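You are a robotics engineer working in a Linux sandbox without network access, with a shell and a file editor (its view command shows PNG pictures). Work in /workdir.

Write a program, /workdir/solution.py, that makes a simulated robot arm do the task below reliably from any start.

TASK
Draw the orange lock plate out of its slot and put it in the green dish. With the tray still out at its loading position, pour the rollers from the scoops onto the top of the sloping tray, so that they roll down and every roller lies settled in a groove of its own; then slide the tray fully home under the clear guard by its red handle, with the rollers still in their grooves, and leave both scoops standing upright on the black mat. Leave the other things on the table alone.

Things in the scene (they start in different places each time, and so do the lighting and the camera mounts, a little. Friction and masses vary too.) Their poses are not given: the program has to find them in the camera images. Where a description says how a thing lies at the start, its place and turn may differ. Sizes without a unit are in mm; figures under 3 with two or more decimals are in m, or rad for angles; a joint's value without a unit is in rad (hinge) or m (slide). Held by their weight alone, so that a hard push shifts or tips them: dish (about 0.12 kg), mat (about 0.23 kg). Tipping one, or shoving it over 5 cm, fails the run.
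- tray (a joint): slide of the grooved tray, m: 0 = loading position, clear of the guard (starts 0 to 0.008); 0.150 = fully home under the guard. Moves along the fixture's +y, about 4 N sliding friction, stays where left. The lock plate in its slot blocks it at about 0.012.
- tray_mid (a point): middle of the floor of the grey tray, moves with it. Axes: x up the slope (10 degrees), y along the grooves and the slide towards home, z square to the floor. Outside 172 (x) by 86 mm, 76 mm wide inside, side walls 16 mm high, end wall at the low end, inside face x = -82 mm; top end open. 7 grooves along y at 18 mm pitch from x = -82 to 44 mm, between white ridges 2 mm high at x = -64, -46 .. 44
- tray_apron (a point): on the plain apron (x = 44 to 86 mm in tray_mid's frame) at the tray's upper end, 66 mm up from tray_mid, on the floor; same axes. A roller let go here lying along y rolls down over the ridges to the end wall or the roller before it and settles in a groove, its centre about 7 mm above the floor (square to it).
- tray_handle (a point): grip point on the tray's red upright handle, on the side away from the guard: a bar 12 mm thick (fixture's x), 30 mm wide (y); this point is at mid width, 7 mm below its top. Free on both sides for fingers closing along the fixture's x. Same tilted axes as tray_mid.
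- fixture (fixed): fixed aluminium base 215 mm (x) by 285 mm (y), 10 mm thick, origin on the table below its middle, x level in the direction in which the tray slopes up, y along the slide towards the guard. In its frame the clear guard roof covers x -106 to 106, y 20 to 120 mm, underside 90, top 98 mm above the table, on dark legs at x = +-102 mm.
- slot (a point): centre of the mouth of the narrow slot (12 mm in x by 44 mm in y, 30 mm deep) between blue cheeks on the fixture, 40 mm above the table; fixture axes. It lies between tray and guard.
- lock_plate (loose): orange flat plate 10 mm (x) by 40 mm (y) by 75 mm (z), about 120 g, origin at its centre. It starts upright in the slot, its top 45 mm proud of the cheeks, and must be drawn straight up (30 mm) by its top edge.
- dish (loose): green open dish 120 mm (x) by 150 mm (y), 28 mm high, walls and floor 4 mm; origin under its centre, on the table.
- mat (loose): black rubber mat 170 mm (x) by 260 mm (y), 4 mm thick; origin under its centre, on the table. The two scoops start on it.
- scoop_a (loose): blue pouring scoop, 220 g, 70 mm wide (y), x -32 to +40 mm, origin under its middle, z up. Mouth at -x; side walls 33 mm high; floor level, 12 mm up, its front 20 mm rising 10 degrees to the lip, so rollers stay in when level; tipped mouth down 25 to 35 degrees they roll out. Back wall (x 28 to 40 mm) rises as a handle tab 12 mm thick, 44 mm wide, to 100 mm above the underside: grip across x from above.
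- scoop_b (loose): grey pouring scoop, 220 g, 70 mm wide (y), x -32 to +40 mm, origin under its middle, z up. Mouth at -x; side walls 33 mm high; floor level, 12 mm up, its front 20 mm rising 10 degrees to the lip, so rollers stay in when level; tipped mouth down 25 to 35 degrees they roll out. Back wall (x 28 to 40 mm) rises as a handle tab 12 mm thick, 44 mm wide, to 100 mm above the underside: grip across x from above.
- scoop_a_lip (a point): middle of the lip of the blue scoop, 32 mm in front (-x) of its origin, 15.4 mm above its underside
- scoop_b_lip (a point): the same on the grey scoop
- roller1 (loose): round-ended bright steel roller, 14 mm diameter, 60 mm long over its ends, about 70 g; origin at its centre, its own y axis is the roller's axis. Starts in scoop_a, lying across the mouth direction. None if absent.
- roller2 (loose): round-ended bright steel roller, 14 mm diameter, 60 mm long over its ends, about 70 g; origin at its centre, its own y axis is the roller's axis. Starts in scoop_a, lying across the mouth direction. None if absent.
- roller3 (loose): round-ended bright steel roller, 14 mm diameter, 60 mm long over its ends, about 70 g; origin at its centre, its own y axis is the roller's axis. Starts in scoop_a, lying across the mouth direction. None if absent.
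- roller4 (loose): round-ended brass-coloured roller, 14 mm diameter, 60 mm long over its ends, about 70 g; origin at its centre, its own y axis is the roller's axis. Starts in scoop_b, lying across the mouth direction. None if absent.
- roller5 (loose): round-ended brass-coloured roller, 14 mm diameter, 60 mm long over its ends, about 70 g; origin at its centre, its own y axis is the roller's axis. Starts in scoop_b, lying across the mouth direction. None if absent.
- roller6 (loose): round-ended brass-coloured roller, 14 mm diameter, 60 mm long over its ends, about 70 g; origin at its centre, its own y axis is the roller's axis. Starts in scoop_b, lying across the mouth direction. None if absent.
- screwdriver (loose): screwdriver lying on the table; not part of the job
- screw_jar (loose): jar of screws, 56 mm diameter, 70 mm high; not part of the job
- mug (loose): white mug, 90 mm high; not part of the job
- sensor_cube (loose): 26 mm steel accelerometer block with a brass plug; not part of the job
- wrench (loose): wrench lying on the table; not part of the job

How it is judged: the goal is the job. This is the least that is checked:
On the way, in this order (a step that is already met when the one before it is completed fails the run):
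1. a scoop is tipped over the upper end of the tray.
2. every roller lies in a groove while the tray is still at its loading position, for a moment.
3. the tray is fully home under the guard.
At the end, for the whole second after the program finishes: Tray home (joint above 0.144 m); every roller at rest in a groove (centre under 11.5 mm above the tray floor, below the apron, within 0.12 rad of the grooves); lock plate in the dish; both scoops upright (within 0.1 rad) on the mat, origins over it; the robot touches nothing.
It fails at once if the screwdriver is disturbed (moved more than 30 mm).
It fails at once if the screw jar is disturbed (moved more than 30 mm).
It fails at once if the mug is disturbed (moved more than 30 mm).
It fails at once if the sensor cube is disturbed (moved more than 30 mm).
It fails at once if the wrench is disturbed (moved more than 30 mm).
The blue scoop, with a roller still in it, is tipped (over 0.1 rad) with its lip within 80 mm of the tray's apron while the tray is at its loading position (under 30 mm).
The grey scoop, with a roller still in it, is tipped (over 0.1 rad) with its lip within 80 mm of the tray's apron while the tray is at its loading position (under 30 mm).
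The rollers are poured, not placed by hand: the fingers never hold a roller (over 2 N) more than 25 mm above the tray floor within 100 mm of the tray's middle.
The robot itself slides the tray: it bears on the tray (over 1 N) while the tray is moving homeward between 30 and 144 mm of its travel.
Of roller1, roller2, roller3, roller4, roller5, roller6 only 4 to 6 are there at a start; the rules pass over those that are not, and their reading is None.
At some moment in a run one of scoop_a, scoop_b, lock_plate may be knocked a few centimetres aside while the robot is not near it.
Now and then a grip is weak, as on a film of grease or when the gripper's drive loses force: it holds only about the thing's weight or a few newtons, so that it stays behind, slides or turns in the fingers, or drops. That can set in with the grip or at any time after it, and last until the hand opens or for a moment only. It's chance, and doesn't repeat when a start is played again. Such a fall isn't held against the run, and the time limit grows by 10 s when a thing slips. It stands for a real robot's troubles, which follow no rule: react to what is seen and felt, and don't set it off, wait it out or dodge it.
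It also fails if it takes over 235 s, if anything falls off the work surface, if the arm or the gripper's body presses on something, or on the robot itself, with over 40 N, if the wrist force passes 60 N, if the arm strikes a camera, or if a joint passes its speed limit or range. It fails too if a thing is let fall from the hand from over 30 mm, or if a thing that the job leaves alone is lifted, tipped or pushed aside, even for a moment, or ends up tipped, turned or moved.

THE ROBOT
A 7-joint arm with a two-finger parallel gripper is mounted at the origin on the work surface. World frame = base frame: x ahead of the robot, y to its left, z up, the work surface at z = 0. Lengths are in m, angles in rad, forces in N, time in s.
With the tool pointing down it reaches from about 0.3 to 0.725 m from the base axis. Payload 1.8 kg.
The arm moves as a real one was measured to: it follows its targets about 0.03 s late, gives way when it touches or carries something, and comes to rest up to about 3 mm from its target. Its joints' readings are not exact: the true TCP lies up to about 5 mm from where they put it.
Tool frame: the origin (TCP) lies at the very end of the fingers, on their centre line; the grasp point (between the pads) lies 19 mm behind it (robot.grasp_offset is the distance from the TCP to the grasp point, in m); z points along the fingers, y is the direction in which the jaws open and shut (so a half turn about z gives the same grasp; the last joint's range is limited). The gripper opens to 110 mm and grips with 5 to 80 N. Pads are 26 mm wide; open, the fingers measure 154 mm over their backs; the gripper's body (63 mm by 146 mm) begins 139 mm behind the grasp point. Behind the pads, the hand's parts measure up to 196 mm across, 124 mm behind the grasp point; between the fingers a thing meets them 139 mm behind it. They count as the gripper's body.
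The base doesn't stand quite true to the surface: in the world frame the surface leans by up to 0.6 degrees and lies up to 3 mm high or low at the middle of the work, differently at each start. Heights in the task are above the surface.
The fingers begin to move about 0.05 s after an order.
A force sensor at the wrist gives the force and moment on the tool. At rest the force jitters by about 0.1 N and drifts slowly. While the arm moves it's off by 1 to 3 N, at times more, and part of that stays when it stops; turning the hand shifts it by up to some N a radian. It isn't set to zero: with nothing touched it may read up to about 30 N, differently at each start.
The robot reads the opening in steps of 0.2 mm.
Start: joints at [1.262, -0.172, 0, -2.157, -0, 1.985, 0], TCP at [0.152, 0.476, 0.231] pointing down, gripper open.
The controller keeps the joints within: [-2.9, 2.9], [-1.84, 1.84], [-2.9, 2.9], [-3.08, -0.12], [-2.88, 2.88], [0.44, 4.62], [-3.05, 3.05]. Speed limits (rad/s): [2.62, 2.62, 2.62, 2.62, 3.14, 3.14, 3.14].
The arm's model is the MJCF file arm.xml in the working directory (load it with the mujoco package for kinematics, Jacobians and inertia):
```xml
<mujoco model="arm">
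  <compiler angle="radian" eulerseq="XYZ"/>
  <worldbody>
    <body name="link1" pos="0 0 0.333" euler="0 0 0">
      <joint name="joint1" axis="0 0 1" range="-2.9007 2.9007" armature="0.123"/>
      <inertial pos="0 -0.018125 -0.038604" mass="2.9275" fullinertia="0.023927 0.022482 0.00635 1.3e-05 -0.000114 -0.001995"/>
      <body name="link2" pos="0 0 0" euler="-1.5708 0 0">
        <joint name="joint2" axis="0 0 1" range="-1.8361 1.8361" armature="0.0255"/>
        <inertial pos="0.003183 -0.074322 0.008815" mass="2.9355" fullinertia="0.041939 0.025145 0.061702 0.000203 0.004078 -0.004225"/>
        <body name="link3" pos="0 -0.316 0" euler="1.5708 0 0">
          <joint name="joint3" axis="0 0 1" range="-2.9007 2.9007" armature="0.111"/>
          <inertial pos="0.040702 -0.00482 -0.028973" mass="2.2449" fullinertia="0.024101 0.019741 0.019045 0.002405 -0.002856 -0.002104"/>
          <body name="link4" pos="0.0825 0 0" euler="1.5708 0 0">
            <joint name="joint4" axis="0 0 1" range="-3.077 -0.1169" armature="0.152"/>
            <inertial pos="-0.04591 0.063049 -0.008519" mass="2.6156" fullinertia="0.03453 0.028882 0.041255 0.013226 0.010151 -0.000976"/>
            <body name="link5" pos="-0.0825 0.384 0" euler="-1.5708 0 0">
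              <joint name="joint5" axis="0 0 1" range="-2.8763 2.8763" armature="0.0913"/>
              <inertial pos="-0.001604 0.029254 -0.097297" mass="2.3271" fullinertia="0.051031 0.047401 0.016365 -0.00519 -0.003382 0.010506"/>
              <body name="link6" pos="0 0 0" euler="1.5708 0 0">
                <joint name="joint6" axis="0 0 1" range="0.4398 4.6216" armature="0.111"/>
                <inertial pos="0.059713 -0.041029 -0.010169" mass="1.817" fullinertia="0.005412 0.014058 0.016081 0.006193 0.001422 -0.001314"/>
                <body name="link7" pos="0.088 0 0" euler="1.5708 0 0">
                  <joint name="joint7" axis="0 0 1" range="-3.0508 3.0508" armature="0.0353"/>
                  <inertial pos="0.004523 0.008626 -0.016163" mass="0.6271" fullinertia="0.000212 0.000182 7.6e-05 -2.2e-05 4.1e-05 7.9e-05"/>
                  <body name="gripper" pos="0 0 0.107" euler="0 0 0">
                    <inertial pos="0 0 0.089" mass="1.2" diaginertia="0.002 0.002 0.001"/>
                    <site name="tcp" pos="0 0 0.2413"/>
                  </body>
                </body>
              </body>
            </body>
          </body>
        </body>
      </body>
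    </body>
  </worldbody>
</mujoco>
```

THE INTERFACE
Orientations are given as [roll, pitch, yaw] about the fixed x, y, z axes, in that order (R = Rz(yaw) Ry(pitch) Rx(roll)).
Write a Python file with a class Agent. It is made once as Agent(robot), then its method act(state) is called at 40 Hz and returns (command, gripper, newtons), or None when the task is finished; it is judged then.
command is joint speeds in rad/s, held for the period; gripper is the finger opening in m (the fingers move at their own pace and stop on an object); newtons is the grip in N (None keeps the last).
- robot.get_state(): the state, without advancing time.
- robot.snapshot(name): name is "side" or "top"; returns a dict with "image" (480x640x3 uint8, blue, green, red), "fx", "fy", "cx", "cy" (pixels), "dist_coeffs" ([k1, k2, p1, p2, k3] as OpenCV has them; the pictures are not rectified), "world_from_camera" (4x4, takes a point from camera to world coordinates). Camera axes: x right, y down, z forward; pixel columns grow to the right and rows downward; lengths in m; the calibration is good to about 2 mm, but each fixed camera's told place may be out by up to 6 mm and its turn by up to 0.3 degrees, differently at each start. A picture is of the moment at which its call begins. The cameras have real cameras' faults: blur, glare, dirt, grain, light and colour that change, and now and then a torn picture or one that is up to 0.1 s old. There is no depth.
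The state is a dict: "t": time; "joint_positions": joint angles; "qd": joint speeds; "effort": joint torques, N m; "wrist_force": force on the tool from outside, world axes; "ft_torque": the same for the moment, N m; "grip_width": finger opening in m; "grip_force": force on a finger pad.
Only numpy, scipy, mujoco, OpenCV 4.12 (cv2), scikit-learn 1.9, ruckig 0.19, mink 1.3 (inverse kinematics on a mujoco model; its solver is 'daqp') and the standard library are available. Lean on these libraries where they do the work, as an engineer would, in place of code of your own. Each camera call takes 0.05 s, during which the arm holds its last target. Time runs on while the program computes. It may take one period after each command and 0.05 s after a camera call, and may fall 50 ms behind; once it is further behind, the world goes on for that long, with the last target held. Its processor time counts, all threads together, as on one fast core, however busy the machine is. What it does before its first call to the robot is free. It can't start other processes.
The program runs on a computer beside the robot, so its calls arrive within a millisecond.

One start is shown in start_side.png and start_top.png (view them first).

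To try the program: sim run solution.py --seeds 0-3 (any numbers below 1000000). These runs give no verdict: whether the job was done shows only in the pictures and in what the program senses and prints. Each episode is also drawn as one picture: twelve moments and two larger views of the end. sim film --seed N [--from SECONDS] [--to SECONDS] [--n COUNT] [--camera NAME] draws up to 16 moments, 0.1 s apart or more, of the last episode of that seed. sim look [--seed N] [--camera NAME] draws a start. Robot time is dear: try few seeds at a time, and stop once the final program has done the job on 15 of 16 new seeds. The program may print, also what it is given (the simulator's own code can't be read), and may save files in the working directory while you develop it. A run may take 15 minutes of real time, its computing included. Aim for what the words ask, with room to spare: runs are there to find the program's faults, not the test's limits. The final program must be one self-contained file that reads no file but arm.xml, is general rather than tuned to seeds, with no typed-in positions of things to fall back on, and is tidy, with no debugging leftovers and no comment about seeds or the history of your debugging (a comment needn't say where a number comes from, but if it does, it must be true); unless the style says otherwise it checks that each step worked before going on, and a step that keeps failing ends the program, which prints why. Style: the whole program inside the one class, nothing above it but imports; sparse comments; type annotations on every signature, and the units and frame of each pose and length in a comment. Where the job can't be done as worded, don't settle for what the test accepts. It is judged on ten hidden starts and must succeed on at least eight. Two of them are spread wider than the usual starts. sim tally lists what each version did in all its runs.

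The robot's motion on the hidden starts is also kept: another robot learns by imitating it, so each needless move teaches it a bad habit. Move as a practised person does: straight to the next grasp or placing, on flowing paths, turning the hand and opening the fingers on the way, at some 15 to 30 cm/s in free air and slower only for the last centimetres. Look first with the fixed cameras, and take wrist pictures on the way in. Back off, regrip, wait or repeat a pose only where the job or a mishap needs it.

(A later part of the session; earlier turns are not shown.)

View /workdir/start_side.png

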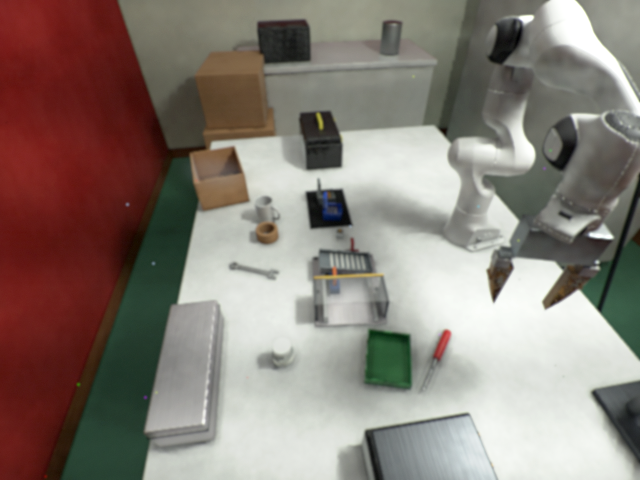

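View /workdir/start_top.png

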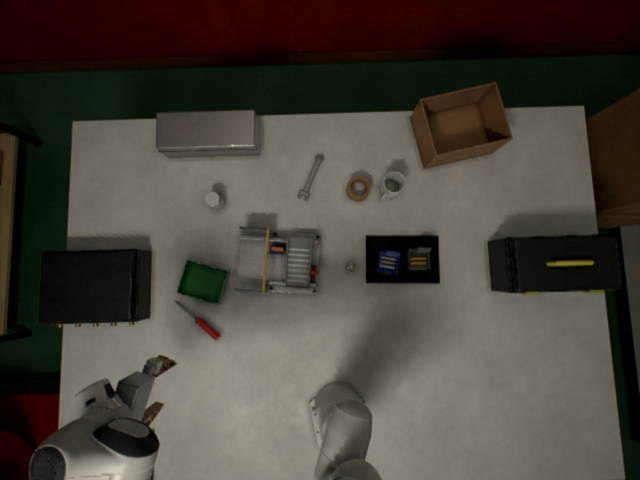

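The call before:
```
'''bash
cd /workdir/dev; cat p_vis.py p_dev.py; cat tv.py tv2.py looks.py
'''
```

```text

    # ------------------------------------------------------------------ geometry

    @staticmethod
    def rotation(pose: np.ndarray) -> np.ndarray:
        return Rotation.from_euler("xyz", pose[3:6]).as_matrix()

    def at(self, pose: np.ndarray, offset: Sequence[float]) -> np.ndarray:
        """The pose moved by an offset (m) in its own frame."""
        return np.r_[pose[:3] + self.rotation(pose) @ offset, pose[3:6]]

    @staticmethod
    def level(xy_yaw: Sequence[float], z: float = 0.0) -> np.ndarray:
        """The level pose at world x, y (m) and yaw (rad), z m high."""
        return np.array([xy_yaw[0], xy_yaw[1], z, 0.0, 0.0, xy_yaw[2]])

    def tray_pose(self, fixture: np.ndarray) -> np.ndarray:
        """Pose of tray_mid, from the fixture's [world x, y (m), yaw (rad), slide (m)]."""
        pose = self.at(self.level(fixture), self.TRAY_MID + [0, fixture[3], 0])
        pose[4] = -self.SLOPE
        return pose

    def boxes(self, pose: np.ndarray, rows: Sequence[Sequence[float]]) -> Parts:
        """Rows are (paint, x0, x1, y0, y1, z0, z1) in mm in the frame of the pose."""
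        table = np.array(rows, float)
        corners = np.where(self.CORNERS, table[:, None, 2::2], table[:, None, 1::2]) / 1000
        return list(zip(table[:, 0].astype(int), corners @ self.rotation(pose).T + pose[:3]))

    @staticmethod
    def corners(parts: Parts) -> np.ndarray:
        return np.concatenate([corners for _, corners in parts])

    def fixture_model(self, fixture: np.ndarray) -> Parts:
        base, tray = self.level(fixture), self.tray_pose(fixture)
        handle = self.at(base, self.HANDLE_TOP + [0, fixture[3], 0])
        plate = self.at(base, self.PLATE_TOP)
        slot = [(self.CHEEK, -16, 16, -28, 28, -75, -45), (self.ORANGE, -5, 5, -20, 20, -45, 0)]
        return (self.boxes(base, [(self.BASE, -107, 107, -152, 132, 0, 10)]
                           + [(self.SCREW, x - 4.5, x + 4.5, y - 4.5, y + 4.5, 10, 12)
                              for x in (-94.5, 94.5) for y in (-143, 8)])
                + self.boxes(plate, slot)
                + self.boxes(handle, [(self.RED, -22, 28, -2, 15, -53, -48),
                                      (self.RED, -5, 5, -13, 13, -48, 0)])
                + self.boxes(tray, [(self.GREY, -86, 86, -43, 43, -6, 0)]
                             + [(self.RIDGE, x - 3.3, x + 3.3, -36, 36, .9, 1)
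                                for x in range(-64, 45, 18)]
                             + [(self.WALL, -86, 86, -43, -38, 0, 16),
                                (self.WALL, -86, -82, -38, 38, 0, 16),
                                (self.NEAR_WALL, -86, 86, 38, 43, -6, 16)])
                + self.boxes(base, [(self.LEG, x - 4, x + 4, 20, 120, 10, 90) for x in (-102, 102)]
                             + [(self.YELLOW, -106, 106, 15.5, 24.5, 92, 99)]))

    def plate_model(self) -> Parts:
        """What shows of the plate while it is in its slot."""
        return self.boxes(self.at(self.level(self.fixture), self.PLATE_TOP), [(self.ORANGE, -5, 5, -20, 20, -45, 0)])

    def dish_model(self, dish: np.ndarray) -> Parts:
        return self.boxes(self.level(dish), [(self.GREEN, -60, 60, -75, 75, 0, 28)])

    def mat_model(self, mat: np.ndarray) -> Parts:
        return self.boxes(self.level(mat), [(self.BLACK, -85, 85, -130, 130, 0, 4)])

    def scoop_model(self, pose: np.ndarray, paint: int) -> Parts:
        """The stripes stand for whatever rollers lie in it."""
        return self.boxes(pose, [(paint, -32, 40, -35, 35, 0, 13)]
                          + [(self.STRIPE + i, -19 + 5.8 * i, -13.2 + 5.8 * i, -27, 27, 21, 22)
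                             for i in range(8)]
                          + [(self.WALL, -32, 28, -35, -32, 0, 33), (self.WALL, 28, 40, -35, 35, 0, 33),
                             (self.NEAR_WALL, -32, 40, 32, 35, 0, 33), (self.TAB, 28, 40, -22, 22, 33, 100)])

    # -------------------------------------------------------------------- vision

    @staticmethod
    def project(view: View, points: np.ndarray) -> np.ndarray:
        """Pixels of world points (m)."""
        camera = np.linalg.inv(view["world_from_camera"])
        local = points @ camera[:3, :3].T + camera[:3, 3]
        flat = local[..., :2] / local[..., 2:]
        flat = flat * (1 + view["dist_coeffs"][0] * (flat ** 2).sum(-1, keepdims=True))
        return flat * [view["fx"], view["fy"]] + [view["cx"], view["cy"]]

    @staticmethod
    def unproject(view: View, pixel: np.ndarray, z: float) -> np.ndarray:
        """World point (m) seen at a pixel, given that it is z m high."""
        matrix = np.array([[view["fx"], 0, view["cx"]], [0, view["fy"], view["cy"]], [0, 0, 1]])
        flat = cv2.undistortPoints(np.float64([[pixel]]), matrix, view["dist_coeffs"])[0, 0]
        camera = view["world_from_camera"]
        ray = camera[:3, :3] @ np.r_[flat, 1]
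        return camera[:3, 3] + ray * (z - camera[2, 3]) / ray[2]

    def window(self, view: View, points: np.ndarray, margin: int) -> tuple[slice, slice]:
        """Rows and columns of the picture around world points (m); margin in pixels."""
        pixels = self.project(view, np.reshape(points, (-1, 3)))
        size = np.array(view["image"].shape[1::-1])
        low = np.clip(np.floor(pixels.min(0)).astype(int) - margin, 0, size - 8)
        high = np.clip(np.ceil(pixels.max(0)).astype(int) + margin, low + 8, size)
        return slice(low[1], high[1]), slice(low[0], high[0])

    def look(self, camera: str, frames: int = 1) -> View:
        shots = [self.robot.snapshot(camera) for _ in range(frames)]
        view = dict(shots[-1], blur=0.75 if camera == "top" else 1.2)
        image = view["image"]
        if frames == 3:
            a, b = shots[0]["image"], shots[1]["image"]
            image = np.maximum(np.minimum(a, b), np.minimum(np.maximum(a, b), image))
        table = image[self.window(view, self.WORK_AREA, 0)][::3, ::3]
        view["image"] = image * np.float32(1 / np.maximum(np.percentile(table, 65, axis=(0, 1)), 1))
        return view

    def draw(self, view: View, parts: Parts, window: tuple[slice, slice], fine: int) -> np.ndarray:
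        """Picture of face labels (6 * paint + face), `fine` times finer than the camera's."""
        rows, cols = window
        labels = np.zeros(((rows.stop - rows.start) * fine, (cols.stop - cols.start) * fine), np.uint8)
        pixels = self.project(view, np.array([corners for _, corners in parts]))
        quads = ((pixels - [cols.start, rows.start] + .5) * fine - .5)[:, self.FACES]
        a, b = quads[:, :, 2] - quads[:, :, 0], quads[:, :, 3] - quads[:, :, 1]
        quads = np.round(quads * 16).astype(np.int32, order="C")
        for box, face in zip(*np.nonzero(a[..., 0] * b[..., 1] < a[..., 1] * b[..., 0])):
            cv2.fillConvexPoly(labels, quads[box, face], int(6 * parts[box][0] + face), cv2.LINE_8, 4)
        return labels

    @staticmethod
    def shade(labels: np.ndarray, colours: np.ndarray, fine: int, blur: float) -> np.ndarray:
        image = cv2.LUT(cv2.merge([labels] * 3), np.float32(colours).reshape(256, 1, 3))
        image = cv2.resize(image, None, fx=1 / fine, fy=1 / fine, interpolation=cv2.INTER_AREA)
        return cv2.GaussianBlur(image, (0, 0), blur)

    @staticmethod
    def detail(image: np.ndarray, scale: float) -> np.ndarray:
        """Drops shading that is smoother than `scale` pixels."""
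        return image - cv2.GaussianBlur(image, (0, 0), scale).reshape(image.shape)

    @staticmethod
    def halved(view: View) -> View:
        return view | {"image": cv2.resize(view["image"], None, fx=.5, fy=.5, interpolation=cv2.INTER_AREA),
                       "fx": view["fx"] / 2, "fy": view["fy"] / 2,
                       "cx": view["cx"] / 2 - .25, "cy": view["cy"] / 2 - .25}

    def outline(self, view: View, parts: Parts, grow: int) -> np.ndarray:
        """Mask of the parts' convex outline, grown (or shrunk) by some pixels."""
        mask = np.zeros(view["image"].shape[:2], np.uint8)
        pixels = self.project(view, self.corners(parts))
        cv2.fillConvexPoly(mask, cv2.convexHull(np.int32(np.round(pixels))), 1)
        kernel = np.ones((2 * abs(grow) + 1,) * 2, np.uint8)
        return (cv2.dilate if grow > 0 else cv2.erode)(mask, kernel) > 0

    def search(self, view: View, model: Callable[[np.ndarray], Parts], area: np.ndarray,
               yaws: np.ndarray, scale: float, colours: dict[int, tuple] | None = None) -> Steps:
        """Template search around an area (world points, m): the best score and its world [x, y, yaw].

        A view may carry a "mask" of the pixels that count.
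        """
        palette = np.ones((256, 3))
        for paint, colour in (self.COLOURS | (colours or {})).items():
            palette[6 * paint:6 * paint + 6] = colour
        middle = area.mean(0)
        best, scene = (-1.0, np.zeros(3)), None
        for yaw in yaws:
            parts = model(np.r_[middle[:2], yaw, 0])
            box = self.window(view, self.corners(parts), 3)
            template = self.shade(self.draw(view, parts, box, 2), palette @ self.OPPONENT, 2, view["blur"])
            if scene is None:
                region = self.window(view, area, int(0.7 * max(template.shape)))
                scene = view["image"][region] @ self.OPPONENT
                mask = np.ones_like(scene) * (view["mask"][region][..., None] if "mask" in view else True)
                scene = mask * (scene - cv2.GaussianBlur(scene * mask, (0, 0), scale)
                                / (cv2.GaussianBlur(mask, (0, 0), scale) + 1e-6))
                scene += np.float32(0.01 * (np.indices(scene.shape).sum(0) % 2))  # keeps blank parts from matching
            scores = cv2.matchTemplate(scene, self.detail(template, scale), cv2.TM_CCOEFF_NORMED)
            _, score, _, corner = cv2.minMaxLoc(scores)
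            if score > best[0]:
                shift = np.add(corner, [region[1].start - box[1].start, region[0].start - box[0].start])
                place = self.unproject(view, self.project(view, middle) + shift, middle[2])
                best = score, np.r_[place[:2], yaw]
            yield from self.breathe()
        return best

    def coverage(self, view: View, labels: np.ndarray, fine: int) -> tuple[np.ndarray, np.ndarray]:
        """The labels that occur, and how much of each camera pixel each of them covers."""
        height, width = labels.shape[0] // fine, labels.shape[1] // fine
        used = np.flatnonzero(np.bincount(labels.ravel()))
        index = np.zeros(256, int)
        index[used] = range(len(used))
        pixel = np.arange(height * fine)[:, None] // fine * width + np.arange(width * fine) // fine
        counts = np.bincount((pixel * len(used) + index[labels]).ravel(), minlength=height * width * len(used))
        cover = np.float32(counts.reshape(height, width, -1)) / fine ** 2
        return used, cv2.GaussianBlur(cover, (0, 0), view["blur"]).reshape(cover.shape)

    @staticmethod
    def fit_colours(basis: np.ndarray, seen: np.ndarray) -> tuple[np.ndarray, np.ndarray, np.ndarray]:
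        """Robust least squares per channel; returns colours, errors and weights."""
        weights = np.ones_like(seen)
        for _ in range(3):
            colours = np.stack([np.linalg.solve((basis.T * w) @ basis + 0.01 * np.eye(basis.shape[1]),
                                                basis.T @ (w * y)) for w, y in zip(weights.T, seen.T)], 1)
            error = seen - basis @ colours
            weights = 1 / (1 + (error / 0.05) ** 2)
        return colours, error, weights

    def refine(self, view: View, model: Callable[[np.ndarray], Parts], guess: np.ndarray,
               steps: Sequence[float], backdrop: Sequence[int] = (), rounds: int = 12) -> Steps:
        """Fits the model's parameters to the picture, each face taking the colour that suits it.

        Returns the parameters and the share of the detail left by the backdrop that the model explains.
        """
        fine, scale = 5, 2.0
        guess = np.array(guess, float)
        window = self.window(view, self.corners([part for part in model(guess) if part[0] not in backdrop]), 6)
        seen = self.detail(view["image"][window] @ self.OPPONENT, scale)
        for _ in range(rounds):
            used, cover = self.coverage(view, self.draw(view, model(guess), window, fine), fine)
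            near = cover[..., ~np.isin(used // 6, [self.TABLE, *backdrop])].sum(-1) > 0.02
            colours, error, weights = self.fit_colours(self.detail(cover, scale)[near], seen[near])
            palette = np.zeros((256, 3))
            palette[used] = colours
            yield from self.breathe()
            slopes = []
            for step in np.diag(steps):
                plus, minus = (self.shade(self.draw(view, model(guess + s), window, fine), palette,
                                          fine, view["blur"]) for s in (step, -step))
                slopes.append(self.detail(plus - minus, scale)[near].ravel() / 2)
                yield from self.breathe()
            weighted = np.array(slopes) * weights.ravel()
            change = np.linalg.solve(weighted @ np.transpose(slopes) + 1e-4 * np.eye(len(steps)),
                                     weighted @ error.ravel())
            guess += np.clip(1.5 * change, -3, 3) * steps
            if np.abs(change).max() < 0.07:
                break
        left = seen[near]
        if backdrop:
            behind = [part for part in model(guess) if part[0] in backdrop]
            _, cover = self.coverage(view, self.draw(view, behind, window, fine), fine)
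            left = self.fit_colours(self.detail(cover, scale)[near], left)[1]
        return guess, 1 - np.abs(error).sum() / max(np.abs(left).sum(), 1e-6)

    def scan(self, view: View, pose: np.ndarray, xs: np.ndarray, ys: np.ndarray, z: float) -> np.ndarray:
        """Colours on a grid (m, in the frame of the pose), indexed [y, x]."""
        x, y = np.meshgrid(xs, ys)
        points = np.stack([x, y, np.full_like(x, z)], -1) @ self.rotation(pose).T + pose[:3]
        return cv2.remap(view["image"], np.float32(self.project(view, points)), None, cv2.INTER_CUBIC)

    def hidden(self, view: View, points: np.ndarray) -> bool:
        """Whether the arm, as it stands, is between the camera and any of the world points (m)."""
        body = self.sensed.body
        bracket = body("link5").xpos + body("link5").xmat.reshape(3, 3) @ [0, 0.06, -0.03]
        chain = [body("link4").xpos, bracket, body("link5").xpos, body("link7").xpos, body("gripper").xpos,
                 (body("gripper").xpos + self.sensed.site("tcp").xpos) / 2]
        camera = view["world_from_camera"][:3, 3]
        balls = np.concatenate([np.linspace(a, b, 6) for a, b in zip(chain, chain[1:])]) - camera
        rays = (points - camera) / np.linalg.norm(points - camera, axis=1, keepdims=True)
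        return bool(np.linalg.norm(np.cross(balls[:, None], rays), axis=2).min() < 0.065)

    def find_fixture(self, view: View) -> Steps:
< truncated lines 254-262 >
...       [.001, .001, .008, .001], (self.BASE, self.LEG))
            self.note('fixture', fixture, fit, score)
            if fit > 0.3:
                fixture[3] += self.off_centre(view, self.tray_pose(fixture))
                return fixture
        raise self.Failed("the fixture is not to be seen")

    def off_centre(self, view: View, tray: np.ndarray) -> float:
        """Tray y (m) of the middle of the ridges, from where their contrast ends; shadows do not shift that."""
        xs, ys = np.arange(-0.0725, 0.053, 0.001), np.arange(-200, 201) * 0.00025
        brightness = np.log(np.maximum(self.scan(view, tray, xs, ys, 0.008).mean(-1), 0) + 0.05)
        contrast = brightness @ np.cos(2 * np.pi * (xs - self.RIDGES[0]) / 0.018)
        slope = gaussian_filter1d(contrast, 6, order=1)
        return float(ys[np.argmax(slope[:100])] + ys[300 + np.argmin(slope[300:])]) / 2

    def find_flat(self, view: View, model: Callable[[np.ndarray], Parts], name: str) -> Steps:
        """World [x, y (m), yaw (rad)] of the dish or the mat."""
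        score, rough = yield from self.search(self.halved(view), model, self.WORK_AREA + [0, 0, 0.01],
                                              np.radians(range(-90, 90, 10)), 6)
        if score < 0.4:
            raise self.Failed(f"the {name} is not to be seen")
        place, _ = yield from self.refine(view, model, rough, [.002, .002, .03], rounds=4)
        self.note('flat', place, score)
        return place

    def within(self, frame: np.ndarray, point: np.ndarray, half: Sequence[float]) -> bool:
        """Whether a world point (m) is over a rectangle (half sizes, m) around world [x, y, yaw]."""
        local = self.rotation(self.level(frame))[:2, :2].T @ (point[:2] - frame[:2])
        return bool(np.all(np.abs(local) < half))

    def scoop_pose(self, scoop: np.ndarray) -> np.ndarray:
        """Pose of a scoop standing at world [x, y (m), yaw (rad)]."""
        return self.level(scoop, self.MAT_TOP * self.within(self.mat, scoop, (0.105, 0.15)))

    def find_scoop(self, view: View, paint: int) -> Steps:
        """World [x, y (m), yaw (rad)] of an upright scoop, or None.

        It is sought where it was last, then on the mat, then on the table around that place.
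        """
        mat = self.mat_model(self.mat)

        def model(scoop: np.ndarray) -> Agent.Parts:
            return self.scoop_model(self.scoop_pose(scoop), paint)

        def fit(guess: np.ndarray) -> Agent.Steps:
            return self.refine(view, lambda scoop: mat + model(scoop), guess, [.001, .001, .025], (self.BLACK,))

        last = self.scoops.get(paint)
        if last is not None:
            place, quality = yield from fit(last)
            shift = np.linalg.norm((place - last) * [1, 1, 0.03])
            self.note('refit', paint, place, quality, shift)
            if quality > 0.22 and shift < 0.002:
                return last
            if quality > 0.45 or not self.loads[paint] and quality > 0.22 and shift < 0.008:
                return place
        free = np.ones(view["image"].shape[:2], bool)
        for other, place in self.scoops.items():
            if other != paint:
                free &= ~self.outline(view, model(place), 0)
        grounds = [(view | {"mask": free & self.outline(view, mat, -2)}, self.BLACK, self.corners(mat))]
        if last is not None:
            # Dividing by the first picture leaves only what has newly come onto the table.
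            new = np.minimum((view["image"] + 0.05) / (self.first_view["image"] + 0.05), 1.1)
            around = np.array([[-0.15, -0.15, 0], [0.15, 0.15, 0]]) + [*last[:2], 0]
            grounds.append((view | {"image": new, "mask": free & ~self.outline(view, mat, 2)}, self.TABLE, around))
        body = self.COLOURS[paint]
        rollers = (.55, .45, .4) if paint == self.BLUE else (.3, .42, .5)
        colours = ({self.WALL: body, self.NEAR_WALL: body, self.TAB: body}
                   | {self.STRIPE + i: rollers if self.loads.get(paint, 1) else body for i in range(8)})
        best = None, 0.25
        for turn in np.radians([0, 90, -90, 180]):
            yaws = (self.mat if last is None else last)[2] + turn + np.radians(range(-40, 41, 10))
            for ground_view, ground, area in grounds:
                score, rough = yield from self.search(ground_view, model, area + [0, 0, 0.02], yaws, 8,
                                                      colours | {self.TABLE: self.COLOURS[ground]})
                place, quality = yield from fit(rough)
                self.note('scoop', paint, place, quality, score)
                if score < 0.35 or self.within(self.fixture, place, (0.107, 0.15)):
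                    continue
                best = max(best, (place, quality - 0.1 * bool(turn)), key=lambda item: item[1])
                if best[1] > 0.45:
                    break
            if best[1] > 0.33:
                break
        return best[0]

    def count_load(self, view: View, paint: int) -> int:
        """Rollers in a scoop that holds some, from how much of its floor is not of its own colour."""
        blue, _, red = np.median(self.scan(view, self.scoop_pose(self.scoops[paint]), np.arange(-0.027, 0.027, 0.001),
                                           np.linspace(-0.018, 0.018, 9), 0.021), axis=0).T
        metal = (red - blue) / (red + blue + 0.1)
        thirds = (metal[12:].reshape(3, 14)[:, 3:11] - np.median(metal[:4])).mean(1)
        self.note('load', (thirds / thirds.max()).round(2))
        return max(np.count_nonzero(thirds > 0.5 * thirds.max()), 1)

    def plate_pixels(self, view: View) -> np.ndarray:
        """Mask of the largest orange patch, leaving out the arm and what was orange from the start."""
        def orange(image: np.ndarray, least: float) -> np.ndarray:
            blue, green, red = cv2.split(cv2.GaussianBlur(image, (0, 0), 0.6))
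            return ((red - green > least * (red + 0.1))
                    & (np.abs(green - blue - 0.27 * (red - blue)) < 0.2 * (red - blue)))

        clutter = orange(self.first_view["image"], 0.1) & ~self.outline(view, self.plate_model(), 3)
        mask = np.zeros(clutter.shape, bool)
        mask[self.window(view, self.WORK_AREA, 25)] = True
        mask &= orange(view["image"], 0.17) & (cv2.dilate(np.uint8(clutter), np.ones((3, 3))) == 0)
        _, labels, stats, middles = cv2.connectedComponentsWithStats(np.uint8(mask))
        for blob in np.argsort(-stats[1:, cv2.CC_STAT_AREA]) + 1:
            if stats[blob, cv2.CC_STAT_AREA] >= 12 and not self.hidden(view, self.unproject(view, middles[blob], 0.02)[None]):
                return labels == blob
        return np.zeros_like(mask)

    def plate_in_dish(self, view: View) -> Steps:
        self.dish, _ = yield from self.refine(view, self.dish_model, self.dish, [.002, .002, .03], rounds=5)
        pixels = np.argwhere(self.plate_pixels(view) & self.outline(view, self.dish_model(self.dish), 8))
        self.note('orange px', len(pixels), self.unproject(view, pixels.mean(0)[::-1], 0.02)[:2] - self.dish[:2] if len(pixels) else '')
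        return len(pixels) >= 10 and self.within(self.dish, self.unproject(view, pixels.mean(0)[::-1], 0.02),
                                                 (0.048, 0.064))

    def find_plate(self, view: View) -> Steps:
        """Pose of the middle of the plate's underside and its size (m) along that pose's axes; None if in its slot."""
        pixels = self.plate_pixels(view)
        if not pixels.any():
            raise self.Mishap("it is not to be seen")
        middle = np.argwhere(pixels).mean(0)[::-1]
        if np.linalg.norm(middle - self.project(view, self.corners(self.plate_model())).mean(0)) < 3:
            return None
        base = self.level(self.fixture)
        surfaces = ((0.098, [0, 0.07, 0], (0.106, 0.05)), (0.048, self.TRAY_MID, (0.086, 0.043)),
                    (0.010, [0, -0.01, 0], (0.107, 0.142)))  # height, middle and half size in the fixture frame, m
        ground = next((z for z, offset, half in surfaces
                       if self.within(self.at(base, offset)[[0, 1, 5]], self.unproject(view, middle, z), half)), 0.0)

        def model(place: np.ndarray, size: np.ndarray) -> Agent.Parts:
            x, y, z = size * 1000
            return self.boxes(self.level(place, ground), [(self.ORANGE, -x / 2, x / 2, -y / 2, y / 2, 0, z)])

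        def overlap(guess: tuple[np.ndarray, np.ndarray]) -> float:
            shape = self.outline(view, model(*guess), 0)
            return np.count_nonzero(shape & pixels) / np.count_nonzero(shape | pixels)

        place, size = max(((np.r_[self.unproject(view, middle, ground + size[2] / 2)[:2], yaw], size)
                           for size in self.PLATE[[[0, 1, 2], [0, 2, 1], [1, 2, 0]]]
                           for yaw in np.radians(range(-90, 90, 10))), key=overlap)
        place, _ = yield from self.refine(view, lambda p: model(p, size), place, [.001, .001, .04])
        self.note('plate', place, size, ground, overlap((place, size)))
        return self.level(place, ground), size

    def find_slide(self, view: View) -> float:
        """The tray's slide (m), from where its red handle is."""
        slides = np.arange(-0.03, self.TRAVEL + 0.03, 0.001)
        _, green, red = self.scan(view, self.at(self.level(self.fixture), self.HANDLE_TOP),
                                  np.linspace(-0.003, 0.003, 3), slides, 0.0).mean(1).T
        return float(np.clip(slides[np.argmax(np.convolve(red - green, np.hanning(40), "same"))], 0, self.TRAVEL))

    def find_rollers(self, view: View) -> tuple[int, float | None, bool]:
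        """Rollers in the tray: how many, the tray x (m) where a row of touching ones begins, if one is on the apron.

        Ridges and rollers both show as bright lines; they are told apart by where they lie.
        """
        xs = np.arange(-0.083, 0.075, 0.0005)
        line = np.median(self.scan(view, self.tray_pose(self.fixture), xs, np.linspace(-0.018, 0.018, 13), 0.008),
                         axis=0)[:, 2]
        contrast = np.ptp(line[(xs > 0.02) & (xs < 0.048)])
        peaks = xs[find_peaks(line, prominence=0.05 * contrast, distance=20)[0]]
        self.note('peaks', peaks * 1000, contrast)
        on_apron = np.abs(peaks - self.RIDGES[-1]).min(initial=1) > 0.003
        peaks = peaks[peaks < 0.047]
        roller = (peaks - self.RIDGES[0] + 0.0025) % 0.018 > 0.0065
        gaps = np.diff(peaks)
        touching = np.flatnonzero(roller[:-2] & (0.012 < gaps[:-1]) & (gaps[:-1] < 0.0162)
                                  & (0.012 < gaps[1:]) & (gaps[1:] < 0.0152))
        if len(touching):
            roller[touching[0]:touching[0] + 3] = True
        return int(roller.sum()), peaks[touching[0]] if len(touching) else None, on_apron

    def note(self, *a): print(f"{self.state['t']:.2f}", *[str(x).replace('array','').replace('np.float64','') for x in a])
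    def shot(self, name):
        if SHOTS: self.log['shots'].append((name, self.state['t'], self.hand(), self.tip.copy(), self.robot.snapshot('top'), self.robot.snapshot('side')))

import pickle, os
np.set_printoptions(precision=4, suppress=True, linewidth=200)
SHOTS = False
Base = Agent
class Agent(Base):
    def __init__(self, robot):
        self.log = {'rows': [], 'shots': [], 'looks': []}
        super().__init__(robot)
    def look(self, camera, frames=1):
        v = super().look(camera, frames)
        self.log['looks'].append((self.state['t'], camera, v | {'image': v['image'].astype(np.float16)}))
        if not hasattr(self, 'id'): self.id = int(abs(v['world_from_camera'][0, 3]) * 1e7); print('id', self.id)
        return v
    def act(self, st):
        try: out = super().act(st)
        except Exception:
            import traceback; print(traceback.format_exc()); out = None
        flag = (self.opening == 0, self.opening == 0 and st['grip_force'] > .7 * self.squeeze)
        if getattr(self, 'flag', None) == (True, True) and flag == (True, False): self.note('WEAK', st['grip_force'], st['grip_width'])
        self.flag = flag
        self.log['rows'].append(dict(st, hand=self.hand(), target=self.target(), trim=self.trim, qp=self.planned.q, cpu=time.process_time() - self.began))
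        if out is None:
            self.log['vars'] = {k: getattr(self, k, None) for k in ('fixture', 'mat', 'dish', 'scoops', 'bias')}
            pickle.dump(self.log, open(f'/workdir/dev/log_{self.id}.pkl', 'wb'))
        return out
import pickle,time,sys,os
exec(open('run.py').read()); cv2.setNumThreads(1)
def run(g):
    try:
        while 1: next(g)
    except StopIteration as e: return e.value
class R:
    def __init__(s,i): s.d=pickle.load(open(f'/workdir/dev/s{i}.pkl','rb')); s.k=0
    def snapshot(s,c): s.k+=1; return s.d[c][s.k%6]
    def get_state(s): return dict(t=0,joint_positions=np.array([1.262,-.172,0,-2.157,0,1.985,0]),wrist_force=np.zeros(3),ft_torque=np.zeros(3),grip_width=.11)
os.chdir('/workdir')
if __name__=='__main__':
  for i in range(12):
    a=Agent(R(i)); t=time.time(); v=a.look('top',3)
    f=run(a.find_fixture(v)); t1=time.time(); run(a.survey(v)); print(i,a.hand(),t1-t,time.time()-t1)
from tv import *
T=[(3,3),(3,3),(3,3),(3,3),(3,1),(3,3),(3,1),(3,2),(3,2),(2,3),(3,3),(2,2)]
for i in range(12):
    a=Agent(R(i)); o=[]; a.note=lambda *x:o.append(x[1] if x[0]=='load' else np.round(x[3:],2)) if x[0] in('load','scoop') else 0; v=Base.look(a,'top',3); a.first_view=v
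    a.fixture=run(a.find_fixture(v)); run(a.survey(v));  print(i,*o,T[i])
for id in (4421669,4721597,4561198,4358547,4434582,4659504,4410011,4572225,4759346,4493541):
    L=pickle.load(open(f'dev/log_{id}.pkl','rb')); K=[k[2]|{'image':k[2]['image'].astype(np.float32)} for k in L['looks']]
    a=Agent(R(0)); o=[]; a.note=lambda *x:o.append(x[1]) if x[0]=='load' else 0;a.first_view=K[0]; a.fixture=L['vars']['fixture']; run(a.survey(K[0])); print(id,*o)
    a.loads={4:0,14:0}; a.note=lambda *x:print('    ',*[np.round(y,3) if not isinstance(y,str) else y for y in x])
    if id in(4421669,4721597,4659504,4759346,4493541):
      for p in (4,14): t=time.time(); print('  ',p,run(a.locate_scoop(K[-1],p)),a.scoops[p],time.time()-t)
import pickle,sys,cv2,numpy as np
from geo import proj
from tray import rect
def crop(v,c,w,h,k):
    u,r=proj(v,c).round().astype(int); m=v['image'][r-h:r+h,u-w:u+w].astype(np.float32)
    return cv2.resize(np.clip((m/np.percentile(m,98))**.7*255,0,255).astype(np.uint8),None,fx=k,fy=k,interpolation=cv2.INTER_CUBIC)
o=[]
for id in sys.argv[1:]:
    L=pickle.load(open(f'log_{id}.pkl','rb')); V=L['vars']; f=V['fixture']; K=L['looks']; home=[i for i,k in enumerate(K) if k[0]>L.get('home',1e9)-.01]
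    i=home[0] if home else len(K)-2
    r=np.hstack([rect(K[i-1][2],f,k=2)[20:180],rect(K[i][2],f,k=2,slide=.15)[20:180],crop(K[-1][2],np.r_[V['mat'][:2],.03],60,40,2),crop(K[i][2],np.r_[V['dish'][:2],.02],40,40,2)])
    cv2.putText(r,id,(4,14),0,.5,(0,255,255),1); o.append(r)
cv2.imwrite('tray.png',np.vstack(o))
```

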